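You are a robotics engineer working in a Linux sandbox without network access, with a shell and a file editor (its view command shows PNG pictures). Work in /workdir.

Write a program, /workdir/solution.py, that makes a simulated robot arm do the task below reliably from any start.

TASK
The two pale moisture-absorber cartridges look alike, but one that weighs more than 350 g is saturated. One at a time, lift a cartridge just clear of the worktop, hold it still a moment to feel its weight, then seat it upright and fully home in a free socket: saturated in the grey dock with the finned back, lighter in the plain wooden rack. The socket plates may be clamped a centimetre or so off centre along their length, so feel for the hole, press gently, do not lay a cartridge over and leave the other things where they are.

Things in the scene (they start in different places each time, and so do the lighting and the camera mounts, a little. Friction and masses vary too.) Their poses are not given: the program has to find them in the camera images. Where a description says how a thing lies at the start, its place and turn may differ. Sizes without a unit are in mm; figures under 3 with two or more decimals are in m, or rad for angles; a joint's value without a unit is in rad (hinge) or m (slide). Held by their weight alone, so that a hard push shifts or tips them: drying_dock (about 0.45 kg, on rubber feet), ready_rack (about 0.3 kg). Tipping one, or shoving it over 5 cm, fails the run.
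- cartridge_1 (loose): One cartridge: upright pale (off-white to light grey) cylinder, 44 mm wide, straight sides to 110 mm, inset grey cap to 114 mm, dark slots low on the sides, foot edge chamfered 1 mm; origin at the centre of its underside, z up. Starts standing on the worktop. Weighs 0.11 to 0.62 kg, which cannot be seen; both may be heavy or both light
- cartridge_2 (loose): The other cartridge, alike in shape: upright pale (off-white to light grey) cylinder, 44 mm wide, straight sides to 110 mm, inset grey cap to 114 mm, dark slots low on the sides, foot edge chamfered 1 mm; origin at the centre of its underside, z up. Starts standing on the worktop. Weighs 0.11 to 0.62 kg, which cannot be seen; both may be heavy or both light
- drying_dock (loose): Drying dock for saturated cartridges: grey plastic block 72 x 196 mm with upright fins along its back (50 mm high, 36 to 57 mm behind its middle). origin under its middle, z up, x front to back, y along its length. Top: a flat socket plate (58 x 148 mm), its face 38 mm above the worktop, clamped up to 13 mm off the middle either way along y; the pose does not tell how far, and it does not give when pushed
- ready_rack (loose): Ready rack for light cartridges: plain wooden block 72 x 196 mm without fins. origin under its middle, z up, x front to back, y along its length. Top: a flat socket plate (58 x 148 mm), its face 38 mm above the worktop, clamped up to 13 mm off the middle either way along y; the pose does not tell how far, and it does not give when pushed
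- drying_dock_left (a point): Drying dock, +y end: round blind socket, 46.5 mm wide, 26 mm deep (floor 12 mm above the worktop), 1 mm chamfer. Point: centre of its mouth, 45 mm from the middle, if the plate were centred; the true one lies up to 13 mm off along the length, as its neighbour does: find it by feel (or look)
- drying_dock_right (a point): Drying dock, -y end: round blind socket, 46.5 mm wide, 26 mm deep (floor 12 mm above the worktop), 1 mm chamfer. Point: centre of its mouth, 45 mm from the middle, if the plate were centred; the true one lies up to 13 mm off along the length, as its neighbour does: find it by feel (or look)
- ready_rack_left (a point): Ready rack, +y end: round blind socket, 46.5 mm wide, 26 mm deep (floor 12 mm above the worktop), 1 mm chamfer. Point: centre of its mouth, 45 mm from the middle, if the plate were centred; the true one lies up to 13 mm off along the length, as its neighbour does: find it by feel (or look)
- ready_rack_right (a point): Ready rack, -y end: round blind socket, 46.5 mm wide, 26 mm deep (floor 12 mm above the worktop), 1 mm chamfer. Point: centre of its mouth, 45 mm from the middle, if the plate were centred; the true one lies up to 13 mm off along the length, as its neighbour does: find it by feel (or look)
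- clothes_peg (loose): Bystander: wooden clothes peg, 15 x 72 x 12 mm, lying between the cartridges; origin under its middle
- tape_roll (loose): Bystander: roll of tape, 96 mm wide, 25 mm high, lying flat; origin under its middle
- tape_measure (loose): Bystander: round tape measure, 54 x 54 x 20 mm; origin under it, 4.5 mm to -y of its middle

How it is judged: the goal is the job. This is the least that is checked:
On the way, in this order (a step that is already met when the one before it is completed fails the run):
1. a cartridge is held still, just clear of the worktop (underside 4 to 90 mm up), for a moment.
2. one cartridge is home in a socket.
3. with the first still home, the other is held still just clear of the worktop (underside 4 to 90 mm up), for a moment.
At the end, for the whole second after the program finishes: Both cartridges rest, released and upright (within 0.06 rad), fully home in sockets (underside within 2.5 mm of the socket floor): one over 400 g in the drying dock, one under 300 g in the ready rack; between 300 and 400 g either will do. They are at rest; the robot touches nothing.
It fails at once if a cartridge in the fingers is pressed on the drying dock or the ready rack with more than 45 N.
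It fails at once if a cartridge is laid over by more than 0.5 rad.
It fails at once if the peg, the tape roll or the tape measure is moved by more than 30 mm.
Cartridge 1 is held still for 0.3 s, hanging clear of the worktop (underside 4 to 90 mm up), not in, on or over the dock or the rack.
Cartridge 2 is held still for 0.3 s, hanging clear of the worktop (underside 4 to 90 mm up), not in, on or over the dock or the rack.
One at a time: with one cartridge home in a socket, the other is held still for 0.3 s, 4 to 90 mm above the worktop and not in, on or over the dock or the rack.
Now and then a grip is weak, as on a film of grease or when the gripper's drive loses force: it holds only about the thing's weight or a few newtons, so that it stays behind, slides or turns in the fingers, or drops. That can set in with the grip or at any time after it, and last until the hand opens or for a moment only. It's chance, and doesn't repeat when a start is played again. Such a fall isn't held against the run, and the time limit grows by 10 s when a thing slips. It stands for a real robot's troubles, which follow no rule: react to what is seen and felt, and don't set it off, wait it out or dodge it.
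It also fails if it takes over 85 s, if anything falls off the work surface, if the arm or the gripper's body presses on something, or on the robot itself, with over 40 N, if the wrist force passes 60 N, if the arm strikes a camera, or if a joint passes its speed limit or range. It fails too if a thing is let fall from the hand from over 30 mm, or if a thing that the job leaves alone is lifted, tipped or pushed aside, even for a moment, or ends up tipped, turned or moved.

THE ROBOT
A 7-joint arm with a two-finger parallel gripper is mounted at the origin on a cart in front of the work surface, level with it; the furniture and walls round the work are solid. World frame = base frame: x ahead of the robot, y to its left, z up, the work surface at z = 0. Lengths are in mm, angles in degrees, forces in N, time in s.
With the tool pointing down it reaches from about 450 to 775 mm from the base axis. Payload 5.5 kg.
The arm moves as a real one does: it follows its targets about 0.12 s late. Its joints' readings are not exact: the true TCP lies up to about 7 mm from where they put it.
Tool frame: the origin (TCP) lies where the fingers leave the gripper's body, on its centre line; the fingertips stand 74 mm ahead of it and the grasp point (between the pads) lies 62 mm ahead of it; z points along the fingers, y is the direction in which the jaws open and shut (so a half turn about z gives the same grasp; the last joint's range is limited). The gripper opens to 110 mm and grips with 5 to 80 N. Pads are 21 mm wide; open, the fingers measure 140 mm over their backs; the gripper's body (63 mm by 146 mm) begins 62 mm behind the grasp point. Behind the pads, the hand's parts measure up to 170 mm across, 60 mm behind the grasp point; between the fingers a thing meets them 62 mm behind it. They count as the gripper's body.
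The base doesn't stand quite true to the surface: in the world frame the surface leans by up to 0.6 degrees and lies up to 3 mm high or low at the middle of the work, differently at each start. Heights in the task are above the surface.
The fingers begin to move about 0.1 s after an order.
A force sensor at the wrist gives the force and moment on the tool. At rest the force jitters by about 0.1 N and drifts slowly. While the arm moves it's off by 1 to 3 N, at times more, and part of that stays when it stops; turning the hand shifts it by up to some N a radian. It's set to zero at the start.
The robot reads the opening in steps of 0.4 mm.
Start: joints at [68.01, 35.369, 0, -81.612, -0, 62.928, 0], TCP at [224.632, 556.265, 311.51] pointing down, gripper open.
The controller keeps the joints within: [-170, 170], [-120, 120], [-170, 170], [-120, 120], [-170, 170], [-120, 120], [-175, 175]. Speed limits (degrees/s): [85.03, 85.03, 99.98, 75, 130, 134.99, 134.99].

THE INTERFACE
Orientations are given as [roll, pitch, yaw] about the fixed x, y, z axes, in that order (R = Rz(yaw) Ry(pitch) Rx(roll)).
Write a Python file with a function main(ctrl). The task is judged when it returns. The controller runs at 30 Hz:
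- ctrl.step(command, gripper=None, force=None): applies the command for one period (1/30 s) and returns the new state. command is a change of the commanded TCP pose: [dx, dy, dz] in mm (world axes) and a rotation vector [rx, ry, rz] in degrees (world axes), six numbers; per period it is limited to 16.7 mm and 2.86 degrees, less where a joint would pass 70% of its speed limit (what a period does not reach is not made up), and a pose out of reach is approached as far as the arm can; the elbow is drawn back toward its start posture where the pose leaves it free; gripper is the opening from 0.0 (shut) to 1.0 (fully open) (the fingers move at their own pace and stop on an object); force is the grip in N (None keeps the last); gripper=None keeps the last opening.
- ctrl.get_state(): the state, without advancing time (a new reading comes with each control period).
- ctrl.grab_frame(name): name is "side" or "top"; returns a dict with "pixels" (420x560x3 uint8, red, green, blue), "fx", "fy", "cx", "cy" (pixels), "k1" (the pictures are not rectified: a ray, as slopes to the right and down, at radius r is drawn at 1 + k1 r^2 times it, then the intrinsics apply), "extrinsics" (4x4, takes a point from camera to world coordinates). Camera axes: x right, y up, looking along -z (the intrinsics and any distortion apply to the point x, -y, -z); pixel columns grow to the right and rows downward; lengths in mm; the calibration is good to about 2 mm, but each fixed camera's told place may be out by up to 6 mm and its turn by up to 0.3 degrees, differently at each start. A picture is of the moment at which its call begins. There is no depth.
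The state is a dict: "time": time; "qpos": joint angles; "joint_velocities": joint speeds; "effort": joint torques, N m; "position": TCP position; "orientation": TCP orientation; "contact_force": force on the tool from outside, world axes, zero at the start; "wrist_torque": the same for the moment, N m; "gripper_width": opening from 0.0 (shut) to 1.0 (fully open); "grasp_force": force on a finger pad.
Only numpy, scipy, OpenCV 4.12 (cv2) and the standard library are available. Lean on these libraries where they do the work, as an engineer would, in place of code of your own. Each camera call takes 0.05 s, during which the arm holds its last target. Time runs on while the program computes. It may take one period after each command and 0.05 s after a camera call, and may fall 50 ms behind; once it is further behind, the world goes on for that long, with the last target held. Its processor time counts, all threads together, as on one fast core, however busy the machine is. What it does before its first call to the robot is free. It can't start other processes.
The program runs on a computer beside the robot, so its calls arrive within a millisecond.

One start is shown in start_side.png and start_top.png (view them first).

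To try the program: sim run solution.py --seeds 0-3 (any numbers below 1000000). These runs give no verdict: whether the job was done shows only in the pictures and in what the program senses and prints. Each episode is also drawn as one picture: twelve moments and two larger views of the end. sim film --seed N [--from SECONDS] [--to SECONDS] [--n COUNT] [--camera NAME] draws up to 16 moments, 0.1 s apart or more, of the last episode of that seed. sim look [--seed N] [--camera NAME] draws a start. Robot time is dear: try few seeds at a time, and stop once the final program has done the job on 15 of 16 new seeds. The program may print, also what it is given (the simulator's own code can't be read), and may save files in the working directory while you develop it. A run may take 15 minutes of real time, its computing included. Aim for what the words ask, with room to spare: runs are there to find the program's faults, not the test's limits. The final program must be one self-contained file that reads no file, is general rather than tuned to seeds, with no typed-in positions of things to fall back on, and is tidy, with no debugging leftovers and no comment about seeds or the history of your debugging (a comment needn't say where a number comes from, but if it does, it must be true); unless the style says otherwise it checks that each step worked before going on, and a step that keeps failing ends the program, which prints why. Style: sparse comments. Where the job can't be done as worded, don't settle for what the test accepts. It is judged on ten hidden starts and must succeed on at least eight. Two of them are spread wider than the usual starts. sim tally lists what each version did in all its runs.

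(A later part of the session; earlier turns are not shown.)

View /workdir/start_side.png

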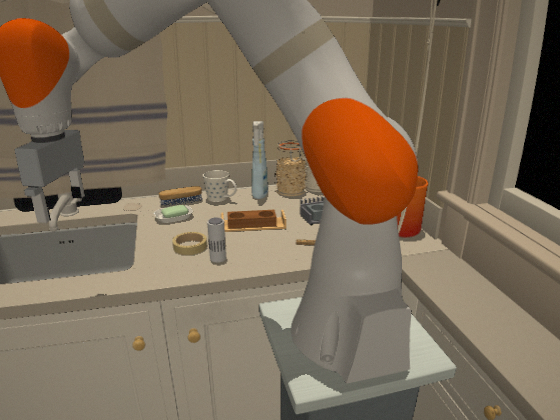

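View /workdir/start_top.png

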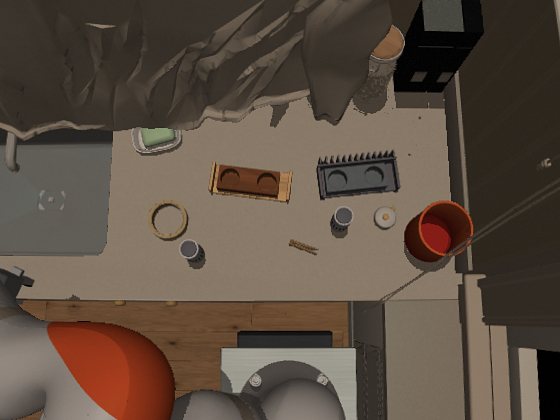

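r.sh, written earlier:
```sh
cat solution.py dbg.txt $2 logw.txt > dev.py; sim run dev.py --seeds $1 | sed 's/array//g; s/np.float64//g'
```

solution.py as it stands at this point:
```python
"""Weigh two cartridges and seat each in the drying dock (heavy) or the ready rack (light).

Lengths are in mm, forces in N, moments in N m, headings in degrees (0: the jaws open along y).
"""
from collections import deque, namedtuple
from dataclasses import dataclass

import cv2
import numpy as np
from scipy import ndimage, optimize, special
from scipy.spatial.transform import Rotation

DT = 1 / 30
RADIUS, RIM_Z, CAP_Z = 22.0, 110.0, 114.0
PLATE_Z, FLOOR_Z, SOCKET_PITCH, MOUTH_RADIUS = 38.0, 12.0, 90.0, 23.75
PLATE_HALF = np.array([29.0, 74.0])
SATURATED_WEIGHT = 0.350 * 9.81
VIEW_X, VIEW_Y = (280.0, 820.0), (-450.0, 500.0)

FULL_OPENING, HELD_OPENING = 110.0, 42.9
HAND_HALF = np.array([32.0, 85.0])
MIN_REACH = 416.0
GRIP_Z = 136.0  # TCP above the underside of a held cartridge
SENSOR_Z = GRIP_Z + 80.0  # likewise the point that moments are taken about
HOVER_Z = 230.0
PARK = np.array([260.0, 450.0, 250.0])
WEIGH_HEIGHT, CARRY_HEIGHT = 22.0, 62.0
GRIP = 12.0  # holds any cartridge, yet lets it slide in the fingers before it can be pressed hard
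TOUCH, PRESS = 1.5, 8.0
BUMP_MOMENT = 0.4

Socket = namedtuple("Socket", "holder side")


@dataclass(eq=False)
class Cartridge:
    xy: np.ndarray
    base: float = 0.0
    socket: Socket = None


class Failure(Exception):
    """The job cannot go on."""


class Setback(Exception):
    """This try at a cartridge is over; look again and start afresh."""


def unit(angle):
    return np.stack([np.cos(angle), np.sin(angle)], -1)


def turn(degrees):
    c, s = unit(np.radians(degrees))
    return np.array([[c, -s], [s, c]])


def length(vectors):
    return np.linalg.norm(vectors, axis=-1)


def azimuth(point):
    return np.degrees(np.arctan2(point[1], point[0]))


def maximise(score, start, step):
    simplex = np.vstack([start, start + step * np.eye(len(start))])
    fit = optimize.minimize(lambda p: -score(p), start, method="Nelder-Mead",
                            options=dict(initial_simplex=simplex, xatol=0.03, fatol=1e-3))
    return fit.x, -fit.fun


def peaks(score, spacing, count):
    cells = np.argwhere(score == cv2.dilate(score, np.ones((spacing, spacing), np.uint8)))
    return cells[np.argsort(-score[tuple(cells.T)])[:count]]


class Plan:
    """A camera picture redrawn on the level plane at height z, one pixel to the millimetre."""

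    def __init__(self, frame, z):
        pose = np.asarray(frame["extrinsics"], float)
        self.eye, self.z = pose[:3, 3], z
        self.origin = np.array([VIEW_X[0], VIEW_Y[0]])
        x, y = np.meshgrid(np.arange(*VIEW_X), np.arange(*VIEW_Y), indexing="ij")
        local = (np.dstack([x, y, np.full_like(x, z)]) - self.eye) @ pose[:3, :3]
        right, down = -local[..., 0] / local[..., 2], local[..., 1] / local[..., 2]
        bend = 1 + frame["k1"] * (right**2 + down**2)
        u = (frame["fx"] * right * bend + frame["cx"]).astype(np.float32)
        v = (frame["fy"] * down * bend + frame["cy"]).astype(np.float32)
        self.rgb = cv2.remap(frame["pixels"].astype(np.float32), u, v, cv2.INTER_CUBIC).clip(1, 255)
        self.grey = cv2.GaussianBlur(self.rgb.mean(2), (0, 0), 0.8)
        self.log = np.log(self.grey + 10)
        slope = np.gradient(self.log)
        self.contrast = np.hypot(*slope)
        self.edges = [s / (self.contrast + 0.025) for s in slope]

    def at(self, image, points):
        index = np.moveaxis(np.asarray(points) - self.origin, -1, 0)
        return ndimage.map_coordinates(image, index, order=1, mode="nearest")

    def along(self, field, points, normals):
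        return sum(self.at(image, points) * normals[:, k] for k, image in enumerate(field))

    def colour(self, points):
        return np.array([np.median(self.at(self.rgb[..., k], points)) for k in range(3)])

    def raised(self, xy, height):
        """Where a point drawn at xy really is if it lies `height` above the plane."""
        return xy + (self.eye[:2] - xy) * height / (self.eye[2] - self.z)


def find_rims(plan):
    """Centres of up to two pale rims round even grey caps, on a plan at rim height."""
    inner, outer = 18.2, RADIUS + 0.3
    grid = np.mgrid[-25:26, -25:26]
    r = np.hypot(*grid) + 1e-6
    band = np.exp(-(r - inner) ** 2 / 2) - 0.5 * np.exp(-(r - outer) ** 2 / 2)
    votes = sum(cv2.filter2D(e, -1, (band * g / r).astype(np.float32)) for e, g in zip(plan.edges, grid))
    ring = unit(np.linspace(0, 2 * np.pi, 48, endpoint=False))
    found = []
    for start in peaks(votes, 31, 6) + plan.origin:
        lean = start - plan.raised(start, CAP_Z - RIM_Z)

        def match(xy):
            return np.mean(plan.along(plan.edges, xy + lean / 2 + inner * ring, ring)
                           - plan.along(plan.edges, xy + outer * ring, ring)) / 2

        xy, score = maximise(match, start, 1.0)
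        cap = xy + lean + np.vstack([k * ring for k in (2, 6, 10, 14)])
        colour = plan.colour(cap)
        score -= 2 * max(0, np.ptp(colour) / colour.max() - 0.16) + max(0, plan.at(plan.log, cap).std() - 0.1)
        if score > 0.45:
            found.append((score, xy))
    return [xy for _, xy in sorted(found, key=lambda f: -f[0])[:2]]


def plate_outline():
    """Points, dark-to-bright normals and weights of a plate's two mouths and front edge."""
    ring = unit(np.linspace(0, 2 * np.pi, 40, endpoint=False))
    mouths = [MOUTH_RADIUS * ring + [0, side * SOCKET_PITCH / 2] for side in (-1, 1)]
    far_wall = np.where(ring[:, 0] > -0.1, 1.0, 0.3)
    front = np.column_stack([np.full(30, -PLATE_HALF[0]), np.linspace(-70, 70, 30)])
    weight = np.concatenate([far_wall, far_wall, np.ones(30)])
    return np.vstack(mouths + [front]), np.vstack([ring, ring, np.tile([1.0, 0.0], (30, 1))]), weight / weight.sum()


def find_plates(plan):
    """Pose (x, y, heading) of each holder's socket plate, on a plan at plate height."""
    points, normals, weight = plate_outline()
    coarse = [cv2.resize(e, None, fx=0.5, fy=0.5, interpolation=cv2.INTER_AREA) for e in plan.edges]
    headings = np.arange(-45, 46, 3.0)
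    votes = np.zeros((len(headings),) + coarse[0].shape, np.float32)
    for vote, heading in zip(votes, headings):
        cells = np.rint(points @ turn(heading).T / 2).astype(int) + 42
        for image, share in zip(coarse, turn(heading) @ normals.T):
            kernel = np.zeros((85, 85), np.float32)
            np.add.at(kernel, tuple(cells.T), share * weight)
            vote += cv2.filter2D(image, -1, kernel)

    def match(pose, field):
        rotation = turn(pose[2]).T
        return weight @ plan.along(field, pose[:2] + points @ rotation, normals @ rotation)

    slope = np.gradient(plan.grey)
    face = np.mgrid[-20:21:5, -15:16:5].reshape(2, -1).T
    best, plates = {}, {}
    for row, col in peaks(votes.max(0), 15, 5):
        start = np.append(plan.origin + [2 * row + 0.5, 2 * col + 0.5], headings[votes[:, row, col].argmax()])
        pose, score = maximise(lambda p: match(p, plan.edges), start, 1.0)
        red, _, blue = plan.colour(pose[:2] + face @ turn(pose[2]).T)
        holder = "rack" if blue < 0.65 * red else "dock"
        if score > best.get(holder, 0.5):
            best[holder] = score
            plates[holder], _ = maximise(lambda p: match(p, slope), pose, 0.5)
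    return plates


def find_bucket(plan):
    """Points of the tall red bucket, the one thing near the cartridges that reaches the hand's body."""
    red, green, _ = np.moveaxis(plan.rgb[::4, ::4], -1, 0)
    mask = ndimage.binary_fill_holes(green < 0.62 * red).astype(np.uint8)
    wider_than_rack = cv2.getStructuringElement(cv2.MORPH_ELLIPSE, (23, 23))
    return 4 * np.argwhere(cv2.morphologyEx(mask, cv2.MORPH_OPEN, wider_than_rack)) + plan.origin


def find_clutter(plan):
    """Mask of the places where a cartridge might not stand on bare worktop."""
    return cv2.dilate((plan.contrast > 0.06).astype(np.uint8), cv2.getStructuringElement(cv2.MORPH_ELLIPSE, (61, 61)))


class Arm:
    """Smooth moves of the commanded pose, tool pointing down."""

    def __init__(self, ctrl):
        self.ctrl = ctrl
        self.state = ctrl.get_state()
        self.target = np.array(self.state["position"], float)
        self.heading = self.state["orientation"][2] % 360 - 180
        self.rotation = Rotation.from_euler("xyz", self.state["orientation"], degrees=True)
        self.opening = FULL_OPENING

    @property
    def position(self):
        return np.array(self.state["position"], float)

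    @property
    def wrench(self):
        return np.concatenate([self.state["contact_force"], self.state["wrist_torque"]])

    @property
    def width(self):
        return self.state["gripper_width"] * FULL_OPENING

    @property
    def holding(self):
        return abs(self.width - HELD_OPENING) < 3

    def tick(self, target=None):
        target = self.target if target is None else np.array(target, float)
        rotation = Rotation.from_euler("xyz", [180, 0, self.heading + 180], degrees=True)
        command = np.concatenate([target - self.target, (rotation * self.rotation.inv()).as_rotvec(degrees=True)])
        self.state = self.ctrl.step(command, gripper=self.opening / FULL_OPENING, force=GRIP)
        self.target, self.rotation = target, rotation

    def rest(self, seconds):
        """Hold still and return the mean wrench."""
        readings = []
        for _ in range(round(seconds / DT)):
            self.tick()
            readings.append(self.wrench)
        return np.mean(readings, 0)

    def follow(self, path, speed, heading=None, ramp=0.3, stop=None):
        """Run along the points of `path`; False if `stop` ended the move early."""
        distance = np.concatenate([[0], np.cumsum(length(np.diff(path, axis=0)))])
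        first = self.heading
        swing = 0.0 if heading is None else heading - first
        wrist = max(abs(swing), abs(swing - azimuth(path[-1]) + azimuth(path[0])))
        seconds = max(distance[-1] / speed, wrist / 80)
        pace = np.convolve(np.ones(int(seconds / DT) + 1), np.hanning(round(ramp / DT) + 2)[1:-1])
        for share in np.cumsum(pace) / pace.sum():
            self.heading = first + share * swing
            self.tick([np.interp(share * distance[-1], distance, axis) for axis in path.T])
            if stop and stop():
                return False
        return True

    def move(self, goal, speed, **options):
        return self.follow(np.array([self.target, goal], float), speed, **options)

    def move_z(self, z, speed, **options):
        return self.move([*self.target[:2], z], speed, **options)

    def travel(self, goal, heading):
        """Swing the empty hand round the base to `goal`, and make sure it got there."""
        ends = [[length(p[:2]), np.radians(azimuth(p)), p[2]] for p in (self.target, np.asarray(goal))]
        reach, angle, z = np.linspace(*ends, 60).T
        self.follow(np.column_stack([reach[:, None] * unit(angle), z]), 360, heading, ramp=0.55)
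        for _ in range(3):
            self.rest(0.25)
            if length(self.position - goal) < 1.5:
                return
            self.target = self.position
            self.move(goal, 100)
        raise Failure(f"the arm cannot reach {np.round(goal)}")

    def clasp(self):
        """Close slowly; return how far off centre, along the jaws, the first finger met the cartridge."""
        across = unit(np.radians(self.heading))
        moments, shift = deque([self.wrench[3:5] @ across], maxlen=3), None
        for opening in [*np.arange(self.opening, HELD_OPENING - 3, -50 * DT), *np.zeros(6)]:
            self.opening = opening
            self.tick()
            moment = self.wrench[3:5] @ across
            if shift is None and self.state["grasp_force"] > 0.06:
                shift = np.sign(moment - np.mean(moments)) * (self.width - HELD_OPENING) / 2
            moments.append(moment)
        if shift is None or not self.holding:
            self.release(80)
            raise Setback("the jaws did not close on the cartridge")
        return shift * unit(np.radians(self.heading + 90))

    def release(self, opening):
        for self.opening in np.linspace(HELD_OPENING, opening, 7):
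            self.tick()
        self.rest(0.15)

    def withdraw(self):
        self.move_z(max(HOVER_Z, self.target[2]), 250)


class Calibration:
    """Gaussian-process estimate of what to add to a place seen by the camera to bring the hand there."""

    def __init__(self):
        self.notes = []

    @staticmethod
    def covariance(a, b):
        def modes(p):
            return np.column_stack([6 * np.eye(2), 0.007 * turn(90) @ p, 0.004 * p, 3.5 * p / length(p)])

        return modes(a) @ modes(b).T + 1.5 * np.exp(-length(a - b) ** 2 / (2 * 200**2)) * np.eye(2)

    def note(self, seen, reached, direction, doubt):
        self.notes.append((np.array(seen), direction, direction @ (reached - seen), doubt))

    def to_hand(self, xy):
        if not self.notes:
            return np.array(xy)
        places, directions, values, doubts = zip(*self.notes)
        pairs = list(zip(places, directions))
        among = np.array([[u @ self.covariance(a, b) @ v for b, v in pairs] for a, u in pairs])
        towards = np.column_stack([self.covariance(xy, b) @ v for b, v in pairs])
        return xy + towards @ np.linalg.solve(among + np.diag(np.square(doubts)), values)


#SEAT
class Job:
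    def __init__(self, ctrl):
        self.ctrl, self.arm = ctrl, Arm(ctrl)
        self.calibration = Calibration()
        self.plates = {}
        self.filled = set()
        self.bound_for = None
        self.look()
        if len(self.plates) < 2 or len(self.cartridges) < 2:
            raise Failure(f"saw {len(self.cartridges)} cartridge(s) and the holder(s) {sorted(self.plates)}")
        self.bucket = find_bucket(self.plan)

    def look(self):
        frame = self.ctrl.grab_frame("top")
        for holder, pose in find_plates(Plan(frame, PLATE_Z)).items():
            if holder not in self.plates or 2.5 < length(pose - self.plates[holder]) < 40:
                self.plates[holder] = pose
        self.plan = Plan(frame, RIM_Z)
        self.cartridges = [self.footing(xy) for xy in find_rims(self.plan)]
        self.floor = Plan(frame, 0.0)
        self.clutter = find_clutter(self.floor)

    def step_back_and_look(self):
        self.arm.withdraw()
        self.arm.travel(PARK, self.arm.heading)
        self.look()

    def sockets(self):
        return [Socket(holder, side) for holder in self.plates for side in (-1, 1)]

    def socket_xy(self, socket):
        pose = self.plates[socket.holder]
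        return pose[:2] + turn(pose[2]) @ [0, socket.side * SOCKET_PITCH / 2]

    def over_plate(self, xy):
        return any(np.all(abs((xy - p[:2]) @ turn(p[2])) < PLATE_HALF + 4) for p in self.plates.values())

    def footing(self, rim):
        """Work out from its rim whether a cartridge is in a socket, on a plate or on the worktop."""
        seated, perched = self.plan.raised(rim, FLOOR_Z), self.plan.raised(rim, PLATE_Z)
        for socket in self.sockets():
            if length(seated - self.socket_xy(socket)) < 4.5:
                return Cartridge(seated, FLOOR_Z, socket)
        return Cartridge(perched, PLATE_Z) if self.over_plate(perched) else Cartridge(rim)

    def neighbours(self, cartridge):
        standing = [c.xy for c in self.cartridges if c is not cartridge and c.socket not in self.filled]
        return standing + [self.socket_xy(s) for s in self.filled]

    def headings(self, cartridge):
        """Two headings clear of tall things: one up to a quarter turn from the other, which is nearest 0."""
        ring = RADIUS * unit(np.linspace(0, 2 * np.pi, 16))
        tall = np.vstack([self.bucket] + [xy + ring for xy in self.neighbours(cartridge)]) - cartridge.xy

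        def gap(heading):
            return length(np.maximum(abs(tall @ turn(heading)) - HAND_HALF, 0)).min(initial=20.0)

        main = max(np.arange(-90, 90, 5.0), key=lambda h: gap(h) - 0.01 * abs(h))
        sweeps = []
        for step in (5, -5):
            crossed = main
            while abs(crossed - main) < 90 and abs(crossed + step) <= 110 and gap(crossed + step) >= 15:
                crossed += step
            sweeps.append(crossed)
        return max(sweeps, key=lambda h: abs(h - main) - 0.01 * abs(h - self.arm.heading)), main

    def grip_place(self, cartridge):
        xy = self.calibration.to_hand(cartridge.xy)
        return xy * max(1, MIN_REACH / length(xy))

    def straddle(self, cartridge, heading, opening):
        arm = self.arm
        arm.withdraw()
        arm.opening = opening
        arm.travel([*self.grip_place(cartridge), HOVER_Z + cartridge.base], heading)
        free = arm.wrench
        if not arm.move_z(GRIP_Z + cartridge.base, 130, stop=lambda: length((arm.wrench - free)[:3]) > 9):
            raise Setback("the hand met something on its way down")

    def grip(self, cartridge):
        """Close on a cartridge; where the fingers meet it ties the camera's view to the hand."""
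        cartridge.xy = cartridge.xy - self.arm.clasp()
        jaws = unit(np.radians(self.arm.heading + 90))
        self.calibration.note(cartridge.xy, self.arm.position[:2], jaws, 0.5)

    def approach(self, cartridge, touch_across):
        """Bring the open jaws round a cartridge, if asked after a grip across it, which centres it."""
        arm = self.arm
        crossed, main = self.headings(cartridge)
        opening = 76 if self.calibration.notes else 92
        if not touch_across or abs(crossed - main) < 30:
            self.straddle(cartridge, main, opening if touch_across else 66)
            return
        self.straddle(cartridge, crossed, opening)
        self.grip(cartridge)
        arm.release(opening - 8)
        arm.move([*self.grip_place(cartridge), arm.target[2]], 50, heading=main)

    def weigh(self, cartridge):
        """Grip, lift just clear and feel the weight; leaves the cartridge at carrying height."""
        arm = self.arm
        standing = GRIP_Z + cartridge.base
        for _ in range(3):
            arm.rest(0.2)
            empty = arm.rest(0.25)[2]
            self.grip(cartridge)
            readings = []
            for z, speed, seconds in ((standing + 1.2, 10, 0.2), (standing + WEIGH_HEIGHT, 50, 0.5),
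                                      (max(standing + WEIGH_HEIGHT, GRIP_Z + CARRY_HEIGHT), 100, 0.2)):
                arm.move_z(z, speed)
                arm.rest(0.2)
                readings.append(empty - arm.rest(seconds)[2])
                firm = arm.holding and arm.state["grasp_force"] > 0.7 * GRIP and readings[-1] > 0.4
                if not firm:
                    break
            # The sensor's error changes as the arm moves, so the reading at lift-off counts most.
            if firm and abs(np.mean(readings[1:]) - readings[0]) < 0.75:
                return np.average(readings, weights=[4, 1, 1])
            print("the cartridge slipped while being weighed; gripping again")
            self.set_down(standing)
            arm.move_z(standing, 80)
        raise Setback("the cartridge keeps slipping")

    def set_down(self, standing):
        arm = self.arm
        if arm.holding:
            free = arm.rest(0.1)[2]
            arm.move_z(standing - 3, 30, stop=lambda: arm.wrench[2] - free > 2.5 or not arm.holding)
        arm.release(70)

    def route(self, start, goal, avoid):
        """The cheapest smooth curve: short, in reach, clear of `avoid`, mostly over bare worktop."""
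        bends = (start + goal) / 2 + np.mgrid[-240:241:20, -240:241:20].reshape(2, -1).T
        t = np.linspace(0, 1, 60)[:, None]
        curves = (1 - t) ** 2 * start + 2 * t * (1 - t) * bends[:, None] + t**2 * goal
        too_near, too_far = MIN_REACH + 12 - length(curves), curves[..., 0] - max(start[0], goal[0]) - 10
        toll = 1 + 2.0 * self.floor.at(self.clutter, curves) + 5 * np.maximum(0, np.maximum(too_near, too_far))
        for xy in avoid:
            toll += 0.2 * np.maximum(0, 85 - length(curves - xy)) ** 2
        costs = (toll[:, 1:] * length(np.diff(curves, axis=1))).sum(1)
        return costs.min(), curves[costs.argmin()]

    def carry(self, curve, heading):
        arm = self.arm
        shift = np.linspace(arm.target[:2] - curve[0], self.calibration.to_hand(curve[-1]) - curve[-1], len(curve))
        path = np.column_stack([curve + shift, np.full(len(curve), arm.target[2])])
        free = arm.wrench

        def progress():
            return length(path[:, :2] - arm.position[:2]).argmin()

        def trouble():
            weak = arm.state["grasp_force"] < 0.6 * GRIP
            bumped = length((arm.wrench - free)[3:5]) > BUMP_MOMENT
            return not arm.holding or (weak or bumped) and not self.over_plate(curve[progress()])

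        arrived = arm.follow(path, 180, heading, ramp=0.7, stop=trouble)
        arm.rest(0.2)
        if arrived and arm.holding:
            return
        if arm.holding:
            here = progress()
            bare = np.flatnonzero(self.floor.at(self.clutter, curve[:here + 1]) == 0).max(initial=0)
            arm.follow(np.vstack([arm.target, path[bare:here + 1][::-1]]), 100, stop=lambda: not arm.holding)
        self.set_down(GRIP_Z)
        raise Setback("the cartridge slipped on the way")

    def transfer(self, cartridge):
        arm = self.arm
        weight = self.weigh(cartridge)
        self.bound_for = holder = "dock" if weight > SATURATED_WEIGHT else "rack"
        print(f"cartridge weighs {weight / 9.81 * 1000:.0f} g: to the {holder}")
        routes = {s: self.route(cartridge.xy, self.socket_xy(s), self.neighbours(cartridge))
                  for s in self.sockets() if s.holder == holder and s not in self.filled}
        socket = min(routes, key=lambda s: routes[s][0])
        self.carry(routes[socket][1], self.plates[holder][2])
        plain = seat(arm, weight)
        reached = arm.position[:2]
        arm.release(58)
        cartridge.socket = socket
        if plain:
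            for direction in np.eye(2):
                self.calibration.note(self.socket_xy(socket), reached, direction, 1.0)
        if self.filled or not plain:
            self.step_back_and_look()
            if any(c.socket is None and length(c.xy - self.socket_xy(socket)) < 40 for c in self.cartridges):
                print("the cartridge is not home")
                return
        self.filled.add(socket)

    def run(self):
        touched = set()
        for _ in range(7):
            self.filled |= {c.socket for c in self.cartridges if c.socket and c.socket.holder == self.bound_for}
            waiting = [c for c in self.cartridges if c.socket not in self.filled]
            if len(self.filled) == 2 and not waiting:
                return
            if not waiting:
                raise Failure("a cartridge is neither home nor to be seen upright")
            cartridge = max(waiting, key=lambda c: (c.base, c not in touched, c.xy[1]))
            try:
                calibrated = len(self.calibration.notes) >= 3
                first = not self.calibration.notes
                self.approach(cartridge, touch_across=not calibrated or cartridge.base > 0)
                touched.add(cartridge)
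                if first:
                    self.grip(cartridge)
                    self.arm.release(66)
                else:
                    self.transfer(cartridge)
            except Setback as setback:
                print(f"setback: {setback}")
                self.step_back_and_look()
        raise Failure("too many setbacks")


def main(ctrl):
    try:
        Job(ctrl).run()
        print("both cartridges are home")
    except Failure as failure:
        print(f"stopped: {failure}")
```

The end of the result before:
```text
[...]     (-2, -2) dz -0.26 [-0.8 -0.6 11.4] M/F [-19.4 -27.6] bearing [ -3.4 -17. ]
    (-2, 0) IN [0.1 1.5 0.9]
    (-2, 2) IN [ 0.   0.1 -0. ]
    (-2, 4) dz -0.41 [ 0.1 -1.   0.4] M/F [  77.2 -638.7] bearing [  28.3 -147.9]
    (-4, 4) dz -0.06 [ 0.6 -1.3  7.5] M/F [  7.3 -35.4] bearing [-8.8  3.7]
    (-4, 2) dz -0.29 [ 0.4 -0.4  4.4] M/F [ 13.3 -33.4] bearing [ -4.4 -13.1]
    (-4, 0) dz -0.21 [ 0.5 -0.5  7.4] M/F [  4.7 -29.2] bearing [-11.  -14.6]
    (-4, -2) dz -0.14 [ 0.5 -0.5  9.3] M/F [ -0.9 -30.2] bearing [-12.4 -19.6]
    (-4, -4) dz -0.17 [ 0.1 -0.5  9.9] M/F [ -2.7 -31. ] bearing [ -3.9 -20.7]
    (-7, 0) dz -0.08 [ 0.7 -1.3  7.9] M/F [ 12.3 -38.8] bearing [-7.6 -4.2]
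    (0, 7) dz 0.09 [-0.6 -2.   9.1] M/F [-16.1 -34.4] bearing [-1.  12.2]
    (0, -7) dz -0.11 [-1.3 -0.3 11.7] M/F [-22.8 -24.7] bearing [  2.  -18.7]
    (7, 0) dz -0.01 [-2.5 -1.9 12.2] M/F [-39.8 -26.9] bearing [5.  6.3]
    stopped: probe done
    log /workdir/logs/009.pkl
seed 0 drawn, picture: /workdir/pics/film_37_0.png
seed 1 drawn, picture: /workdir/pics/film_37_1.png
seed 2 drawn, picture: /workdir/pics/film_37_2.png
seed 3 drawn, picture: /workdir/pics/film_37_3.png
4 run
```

```bash
cd /workdir; python3 - <<'E'
s=open('solution.py').read()
s=s.replace('''#SEAT
''','''class HoleSearch:
    """Belief about where the socket is, narrowed by each touch that misses it."""

    CAPTURE, CELL = 1.8, 0.5

    def __init__(self, xy):
        offsets = self.CELL * np.moveaxis(np.mgrid[-32:33, -32:33], 0, -1)
        self.grid = xy + offsets
        self.belief = (1 + (length(offsets) / 2.5) ** 2) ** -1.75

    def missed(self, xy, load):
        """Note a touch on the plate at xy and return the best place to try next."""
        away = xy - self.grid
        distance = length(away) + 1e-6
        self.belief *= special.expit((distance - self.CAPTURE) / 0.2) + 0.02
        if load[2] > 3:
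            # The foot bears on the plate on the side that faces away from the hole.
            bearing = (1000 * np.array([-load[4], load[3]]) - SENSOR_Z * load[:2]) / load[2]
            misfit = length(bearing - 13 * away / distance[..., None])
            self.belief *= np.exp(-0.5 * (misfit / 9) ** 2) + 0.03
        disc = self.CELL * np.hypot(*np.mgrid[-4:5, -4:5]) <= self.CAPTURE
        chance = ndimage.convolve(self.belief, disc.astype(float), mode="constant") * (distance > 2)
        return self.grid[np.unravel_index(chance.argmax(), chance.shape)]


def feel_down(arm, weight, speed, lowest):
    """Sink, giving way sideways, until the cartridge bears on something; returns that wrench, or None at `lowest`."""
    free = arm.rest(0.1)
    touch = min(TOUCH, 0.9 * weight)

    def step(sink):
        if not arm.holding:
            raise Setback("the cartridge left the fingers")
        load = arm.wrench - free
        push = length(load[:2]) + 1e-6
        give = np.clip(0.03 * (push - 0.4), 0, 0.12) if length(load[3:5]) > 0.08 else 0.0
        arm.tick(arm.target + [*(give * load[:2] / push), -sink])
        return arm.wrench

    while arm.target[2] > lowest:
        if step(speed * DT)[2] - free[2] > touch:
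            step(-1.2 * speed * DT)
            bearing = np.mean([step(0) for _ in range(8)][-4:], 0)
            if bearing[2] - free[2] > touch:
                return bearing
    return None


def seat(arm, weight):
    """Feel for the hole and press the cartridge gently home; True if the depth felt leaves no doubt of it."""
    search = HoleSearch(arm.target[:2])
    plate, floor = GRIP_Z + PLATE_Z, GRIP_Z + FLOOR_Z
    missed_at = None
    for _ in range(18):
        bearing = feel_down(arm, weight, 16, plate + 14) if arm.target[2] > plate + 14 else None
        if bearing is None:
            bearing = feel_down(arm, weight, 7, floor - 12)
        if bearing is None:
            raise Setback("the cartridge met no floor in the socket")
        *xy, z = arm.position
        if missed_at is None and z < plate - 9:
            return abs(z - floor) < 5
        if missed_at is not None and z < missed_at - 12:
            return abs(missed_at - z - (PLATE_Z - FLOOR_Z)) < 2.5
        if missed_at is not None and z > missed_at + 0.75 * HOP_HEIGHT:
            print("the cartridge slipped at the socket; gripping again")
            arm.regrip()
        missed_at = z
        arm.move_z(z + HOP_HEIGHT, 25, ramp=0.13)
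        arm.rest(0.13)
        free = arm.rest(0.1)
        goal = search.missed(np.array(xy), bearing - free)
        for place in (goal, None):
            if place is None:
                arm.rest(0.1)
            else:
                arm.move([*place, arm.target[2]], 20, ramp=0.13, stop=lambda: arm.bumped(free))
        if arm.bumped(free):
            # A wall beside the lifted foot: the cartridge sits low in the fingers and was on the socket's floor.
            arm.move([*xy, arm.target[2]], 20, ramp=0.13)
            feel_down(arm, weight, 7, floor - 12)
            return False
    raise Failure("the hole was not found by feel")


''')
s=s.replace('''        for place in (goal, None):
            if place is None:
                arm.rest(0.1)
            else:
                arm.move([*place, arm.target[2]], 20, ramp=0.13, stop=lambda: arm.bumped(free))
''','''        arm.move([*goal, arm.target[2]], 20, ramp=0.13, stop=lambda: arm.bumped(free))
        arm.rest(0.13)
''')
s=s.replace('''    def tick(self''','''    def bumped(self, free):
        return length((self.wrench - free)[3:5]) > BUMP_MOMENT

    def tick(self''')
s=s.replace('''    def withdraw(self):''','''    def regrip(self):
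        for self.opening, seconds in ((HELD_OPENING + 6, 0.13), (0.0, 0.3)):
            self.rest(seconds)

    def withdraw(self):''')
s=s.replace('''            bumped = length((arm.wrench - free)[3:5]) > BUMP_MOMENT
            return not arm.holding or (weak or bumped)''','''            return not arm.holding or (weak or arm.bumped(free))''')
s=s.replace("TOUCH, PRESS = 1.5, 8.0","TOUCH = 1.5").replace("GRIP_Z + 80.0","GRIP_Z + 92.0").replace("WEIGH_HEIGHT, CARRY_HEIGHT = 22.0, 62.0","WEIGH_HEIGHT, CARRY_HEIGHT, HOP_HEIGHT = 22.0, 62.0, 2.2")
s=s.replace('''        plain = seat(arm, weight)
        reached = arm.position[:2]
        arm.release(58)
''','''        try:
            plain = seat(arm, weight)
        except Setback:
            arm.release(58)
            raise
        reached = arm.position[:2]
        arm.release(58)
''')
s=s.replace('''        self.move_z(max(HOVER_Z, self.target[2]), 250)''','''        if self.target[2] < HOVER_Z:
            self.move_z(HOVER_Z, 250)''')
open('solution.py','w').write(s)
E
cat >> dbg.txt <<'E'
_seat = seat
def seat(arm, w):
    aim = arm.target[:2].copy(); r = _seat(arm, w)
    print('  t%.1f seated z %.1f' % (arm.state['time'], arm.position[2] - GRIP_Z), 'moved', arm.position[:2] - aim, r); return r
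_wrap(HoleSearch, 'missed', lambda s, r, xy, l: print('   miss', xy - s.grid[32, 32], l[:3], 'bearing', (np.array([-l[4], l[3]]) * 1000 - SENSOR_Z * l[:2]) / l[2], 'next', r - s.grid[32, 32]))
E
sed -i '/Job, .grip/d' dbg.txt; bash r.sh 0-5
```

```text
seed 0: ran (56.38 s, 1.14 s of it while the program computed)
  peaks (forces smoothed over 0.04 s; joint_speed as a share of its limit): {'wrist_N': 15.7, 'joint_speed': 0.55}
  printed:
      t0.7 look [(([465.8,  16.3]), 0.0, None), (([524.7, 268.5]), 0.0, None)]
    cartridge weighs 144 g: to the rack
      t21.1 carried [576.3 -99. ] off [-2.1  5.4]
      t28.1 seated z 11.5 moved [ 0.  -0.3] True
    cartridge weighs 327 g: to the rack
      t40.1 carried [ 584.1 -188.7] off [-1.5  5.3]
       miss [0.3 0.1] [0.8 1.  7. ] bearing [-7.7 -8.7] next [2. 2.]
       miss [2.1 2. ] [ 0.4 -0.3  7.3] bearing [-12.  22.] next [ 3.5 -0.5]
      t50.6 seated z 9.3 moved [ 3.2 -0.5] True
      t55.1 look [(([ 575.8, -100.2]), 12.0, ('rack', ([-0.5, -1.2]))), (([ 585.4, -189.8]), 12.0, ('rack', ([ 1.2, -1.1])))]
    both cartridges are home
    log /workdir/logs/015.pkl
seed 1: ran (56.1 s, 1.17 s of it while the program computed)
  peaks (forces smoothed over 0.04 s; joint_speed as a share of its limit): {'wrist_N': 10.15, 'joint_speed': 0.54}
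  printed:
      t0.7 look [(([523.3, 199.7]), 0.0, None), (([ 519.7, -135.5]), 0.0, None)]
    cartridge weighs 239 g: to the rack
      t22.0 carried [661.5  71.4] off [ 5.4 -0.8]
      t29.0 seated z 11.0 moved [ 0.2 -0.1] True
    cartridge weighs 522 g: to the dock
      t40.1 carried [ 631.4 -198.5] off [ 7.1 -2.6]
       miss [0.  0.1] [0.  0.7 6.2] bearing [0.7 3.3] next [-0.5 -2.5]
       miss [-0.3 -2.3] [0.6 0.7 6.9] bearing [-20.6  -7.6] next [ 2.5 -1. ]
      t50.2 seated z 11.7 moved [ 2.2 -0.9] True
      t54.8 look [(([ 632. , -199.1]), 12.0, ('dock', ([ 0.6, -0.6]))), (([660.6,  70.6]), 12.0, ('rack', ([-1. , -0.8])))]
    both cartridges are home
    log /workdir/logs/016.pkl
seed 2: ran (50.56 s, 1.12 s of it while the program computed)
  peaks (forces smoothed over 0.04 s; joint_speed as a share of its limit): {'wrist_N': 12.93, 'joint_speed': 0.53}
  printed:
      t0.6 look [(([418.7, 141.7]), 0.0, None), (([ 476.4, -125.6]), 0.0, None)]
    cartridge weighs 223 g: to the rack
      t20.9 carried [ 561.4 -136.9] off [-2.5  4.1]
      t27.7 seated z 12.4 moved [ 0.  -0.2] True
    cartridge weighs 294 g: to the rack
      t38.1 carried [577.8 -48.4] off [-3.1  4. ]
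      t45.2 seated z 10.9 moved [-0.2 -0. ] True
      t49.3 look [(([577.1, -49. ]), 12.0, ('rack', ([-0.7, -0.6]))), (([ 560.8, -137.3]), 12.0, ('rack', ([-0.7, -0.5])))]
    both cartridges are home
    log /workdir/logs/014.pkl
seed 3: ran (51.89 s, 1.16 s of it while the program computed)
  peaks (forces smoothed over 0.04 s; joint_speed as a share of its limit): {'wrist_N': 16.38, 'joint_speed': 0.53}
  printed:
      t0.7 look [(([435.9, -91.4]), 0.0, None), (([492.9,  44.9]), 0.0, None)]
    cartridge weighs 143 g: to the rack
      t22.6 carried [476.  254.4] off [0.  8.7]
       miss [-0.2  0.1] [-1.6 -0.2  7.9] bearing [ 15.  -21.7] next [-1.5  2.5]
      t30.8 seated z 13.6 moved [-1.3  2.2] True
    cartridge weighs 265 g: to the rack
      t40.3 carried [463.8 165.3] off [-0.   9.7]
      t47.3 seated z 11.8 moved [ 0.  -0.3] True
      t50.6 look [(([463.2, 164.8]), 12.0, ('rack', ([-0.7, -0.5]))), (([475. , 255.1]), 12.0, ('rack', ([-0.9,  0.7])))]
    both cartridges are home
    log /workdir/logs/013.pkl
seed 4: ran (52.68 s, 1.18 s of it while the program computed)
  peaks (forces smoothed over 0.04 s; joint_speed as a share of its limit): {'wrist_N': 11.42, 'joint_speed': 0.67}
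  printed:
      t0.7 look [(([499.6,  44.4]), 0.0, None), (([ 424.9, -139.7]), 0.0, None)]
    cartridge weighs 435 g: to the dock
      t22.4 carried [595.5 107.4] off [5.9 4. ]
       miss [ 0.1 -0. ] [-0.1 -0.6  9.3] bearing [-9. -8.] next [2. 2.]
      t31.0 seated z 11.3 moved [2.  1.8] True
    cartridge weighs 480 g: to the dock
      t40.8 carried [611.  196.1] off [6.4 5.6]
      t47.8 seated z 11.5 moved [0.4 0.1] True
      t51.4 look [(([597. , 107.7]), 12.0, ('dock', ([1.5, 0.2]))), (([611.7, 195.8]), 12.0, ('dock', ([ 0.7, -0.3])))]
    both cartridges are home
    log /workdir/logs/017.pkl
seed 5: ran (54.35 s, 1.12 s of it while the program computed)
  peaks (forces smoothed over 0.04 s; joint_speed as a share of its limit): {'wrist_N': 13.4, 'joint_speed': 0.55}
  printed:
      t0.6 look [(([419.5, 188.3]), 0.0, None), (([419.4, -65.8]), 0.0, None)]
    cartridge weighs 441 g: to the dock
      t21.2 carried [ 556.5 -164.9] off [4.5 4.9]
       miss [ 0.2 -0. ] [ 0.5 -0.   9. ] bearing [-3.3 13.6] next [ 0.5 -2.5]
      t30.0 seated z 11.9 moved [ 0.8 -2.1] True
    cartridge weighs 174 g: to the rack
      t40.5 carried [607.7  63.3] off [2.4 5.1]
       miss [ 0.2 -0.1] [0.1 0.1 7.2] bearing [ -6.8 -26.5] next [1.  2.5]
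      t49.2 seated z 11.0 moved [0.9 2.3] True
      t53.0 look [(([ 555. , -166.6]), 12.0, ('dock', ([-1.5, -1.8]))), (([607.7,  63.4]), 12.0, ('rack', ([0. , 0.1])))]
    both cartridges are home
    log /workdir/logs/018.pkl
seed 0 drawn, picture: /workdir/pics/film_43_0.png
seed 1 drawn, picture: /workdir/pics/film_43_1.png
seed 2 drawn, picture: /workdir/pics/film_43_2.png
seed 3 drawn, picture: /workdir/pics/film_43_3.png
seed 4 drawn, picture: /workdir/pics/film_43_4.png
seed 5 drawn, picture: /workdir/pics/film_43_5.png
6 run
```

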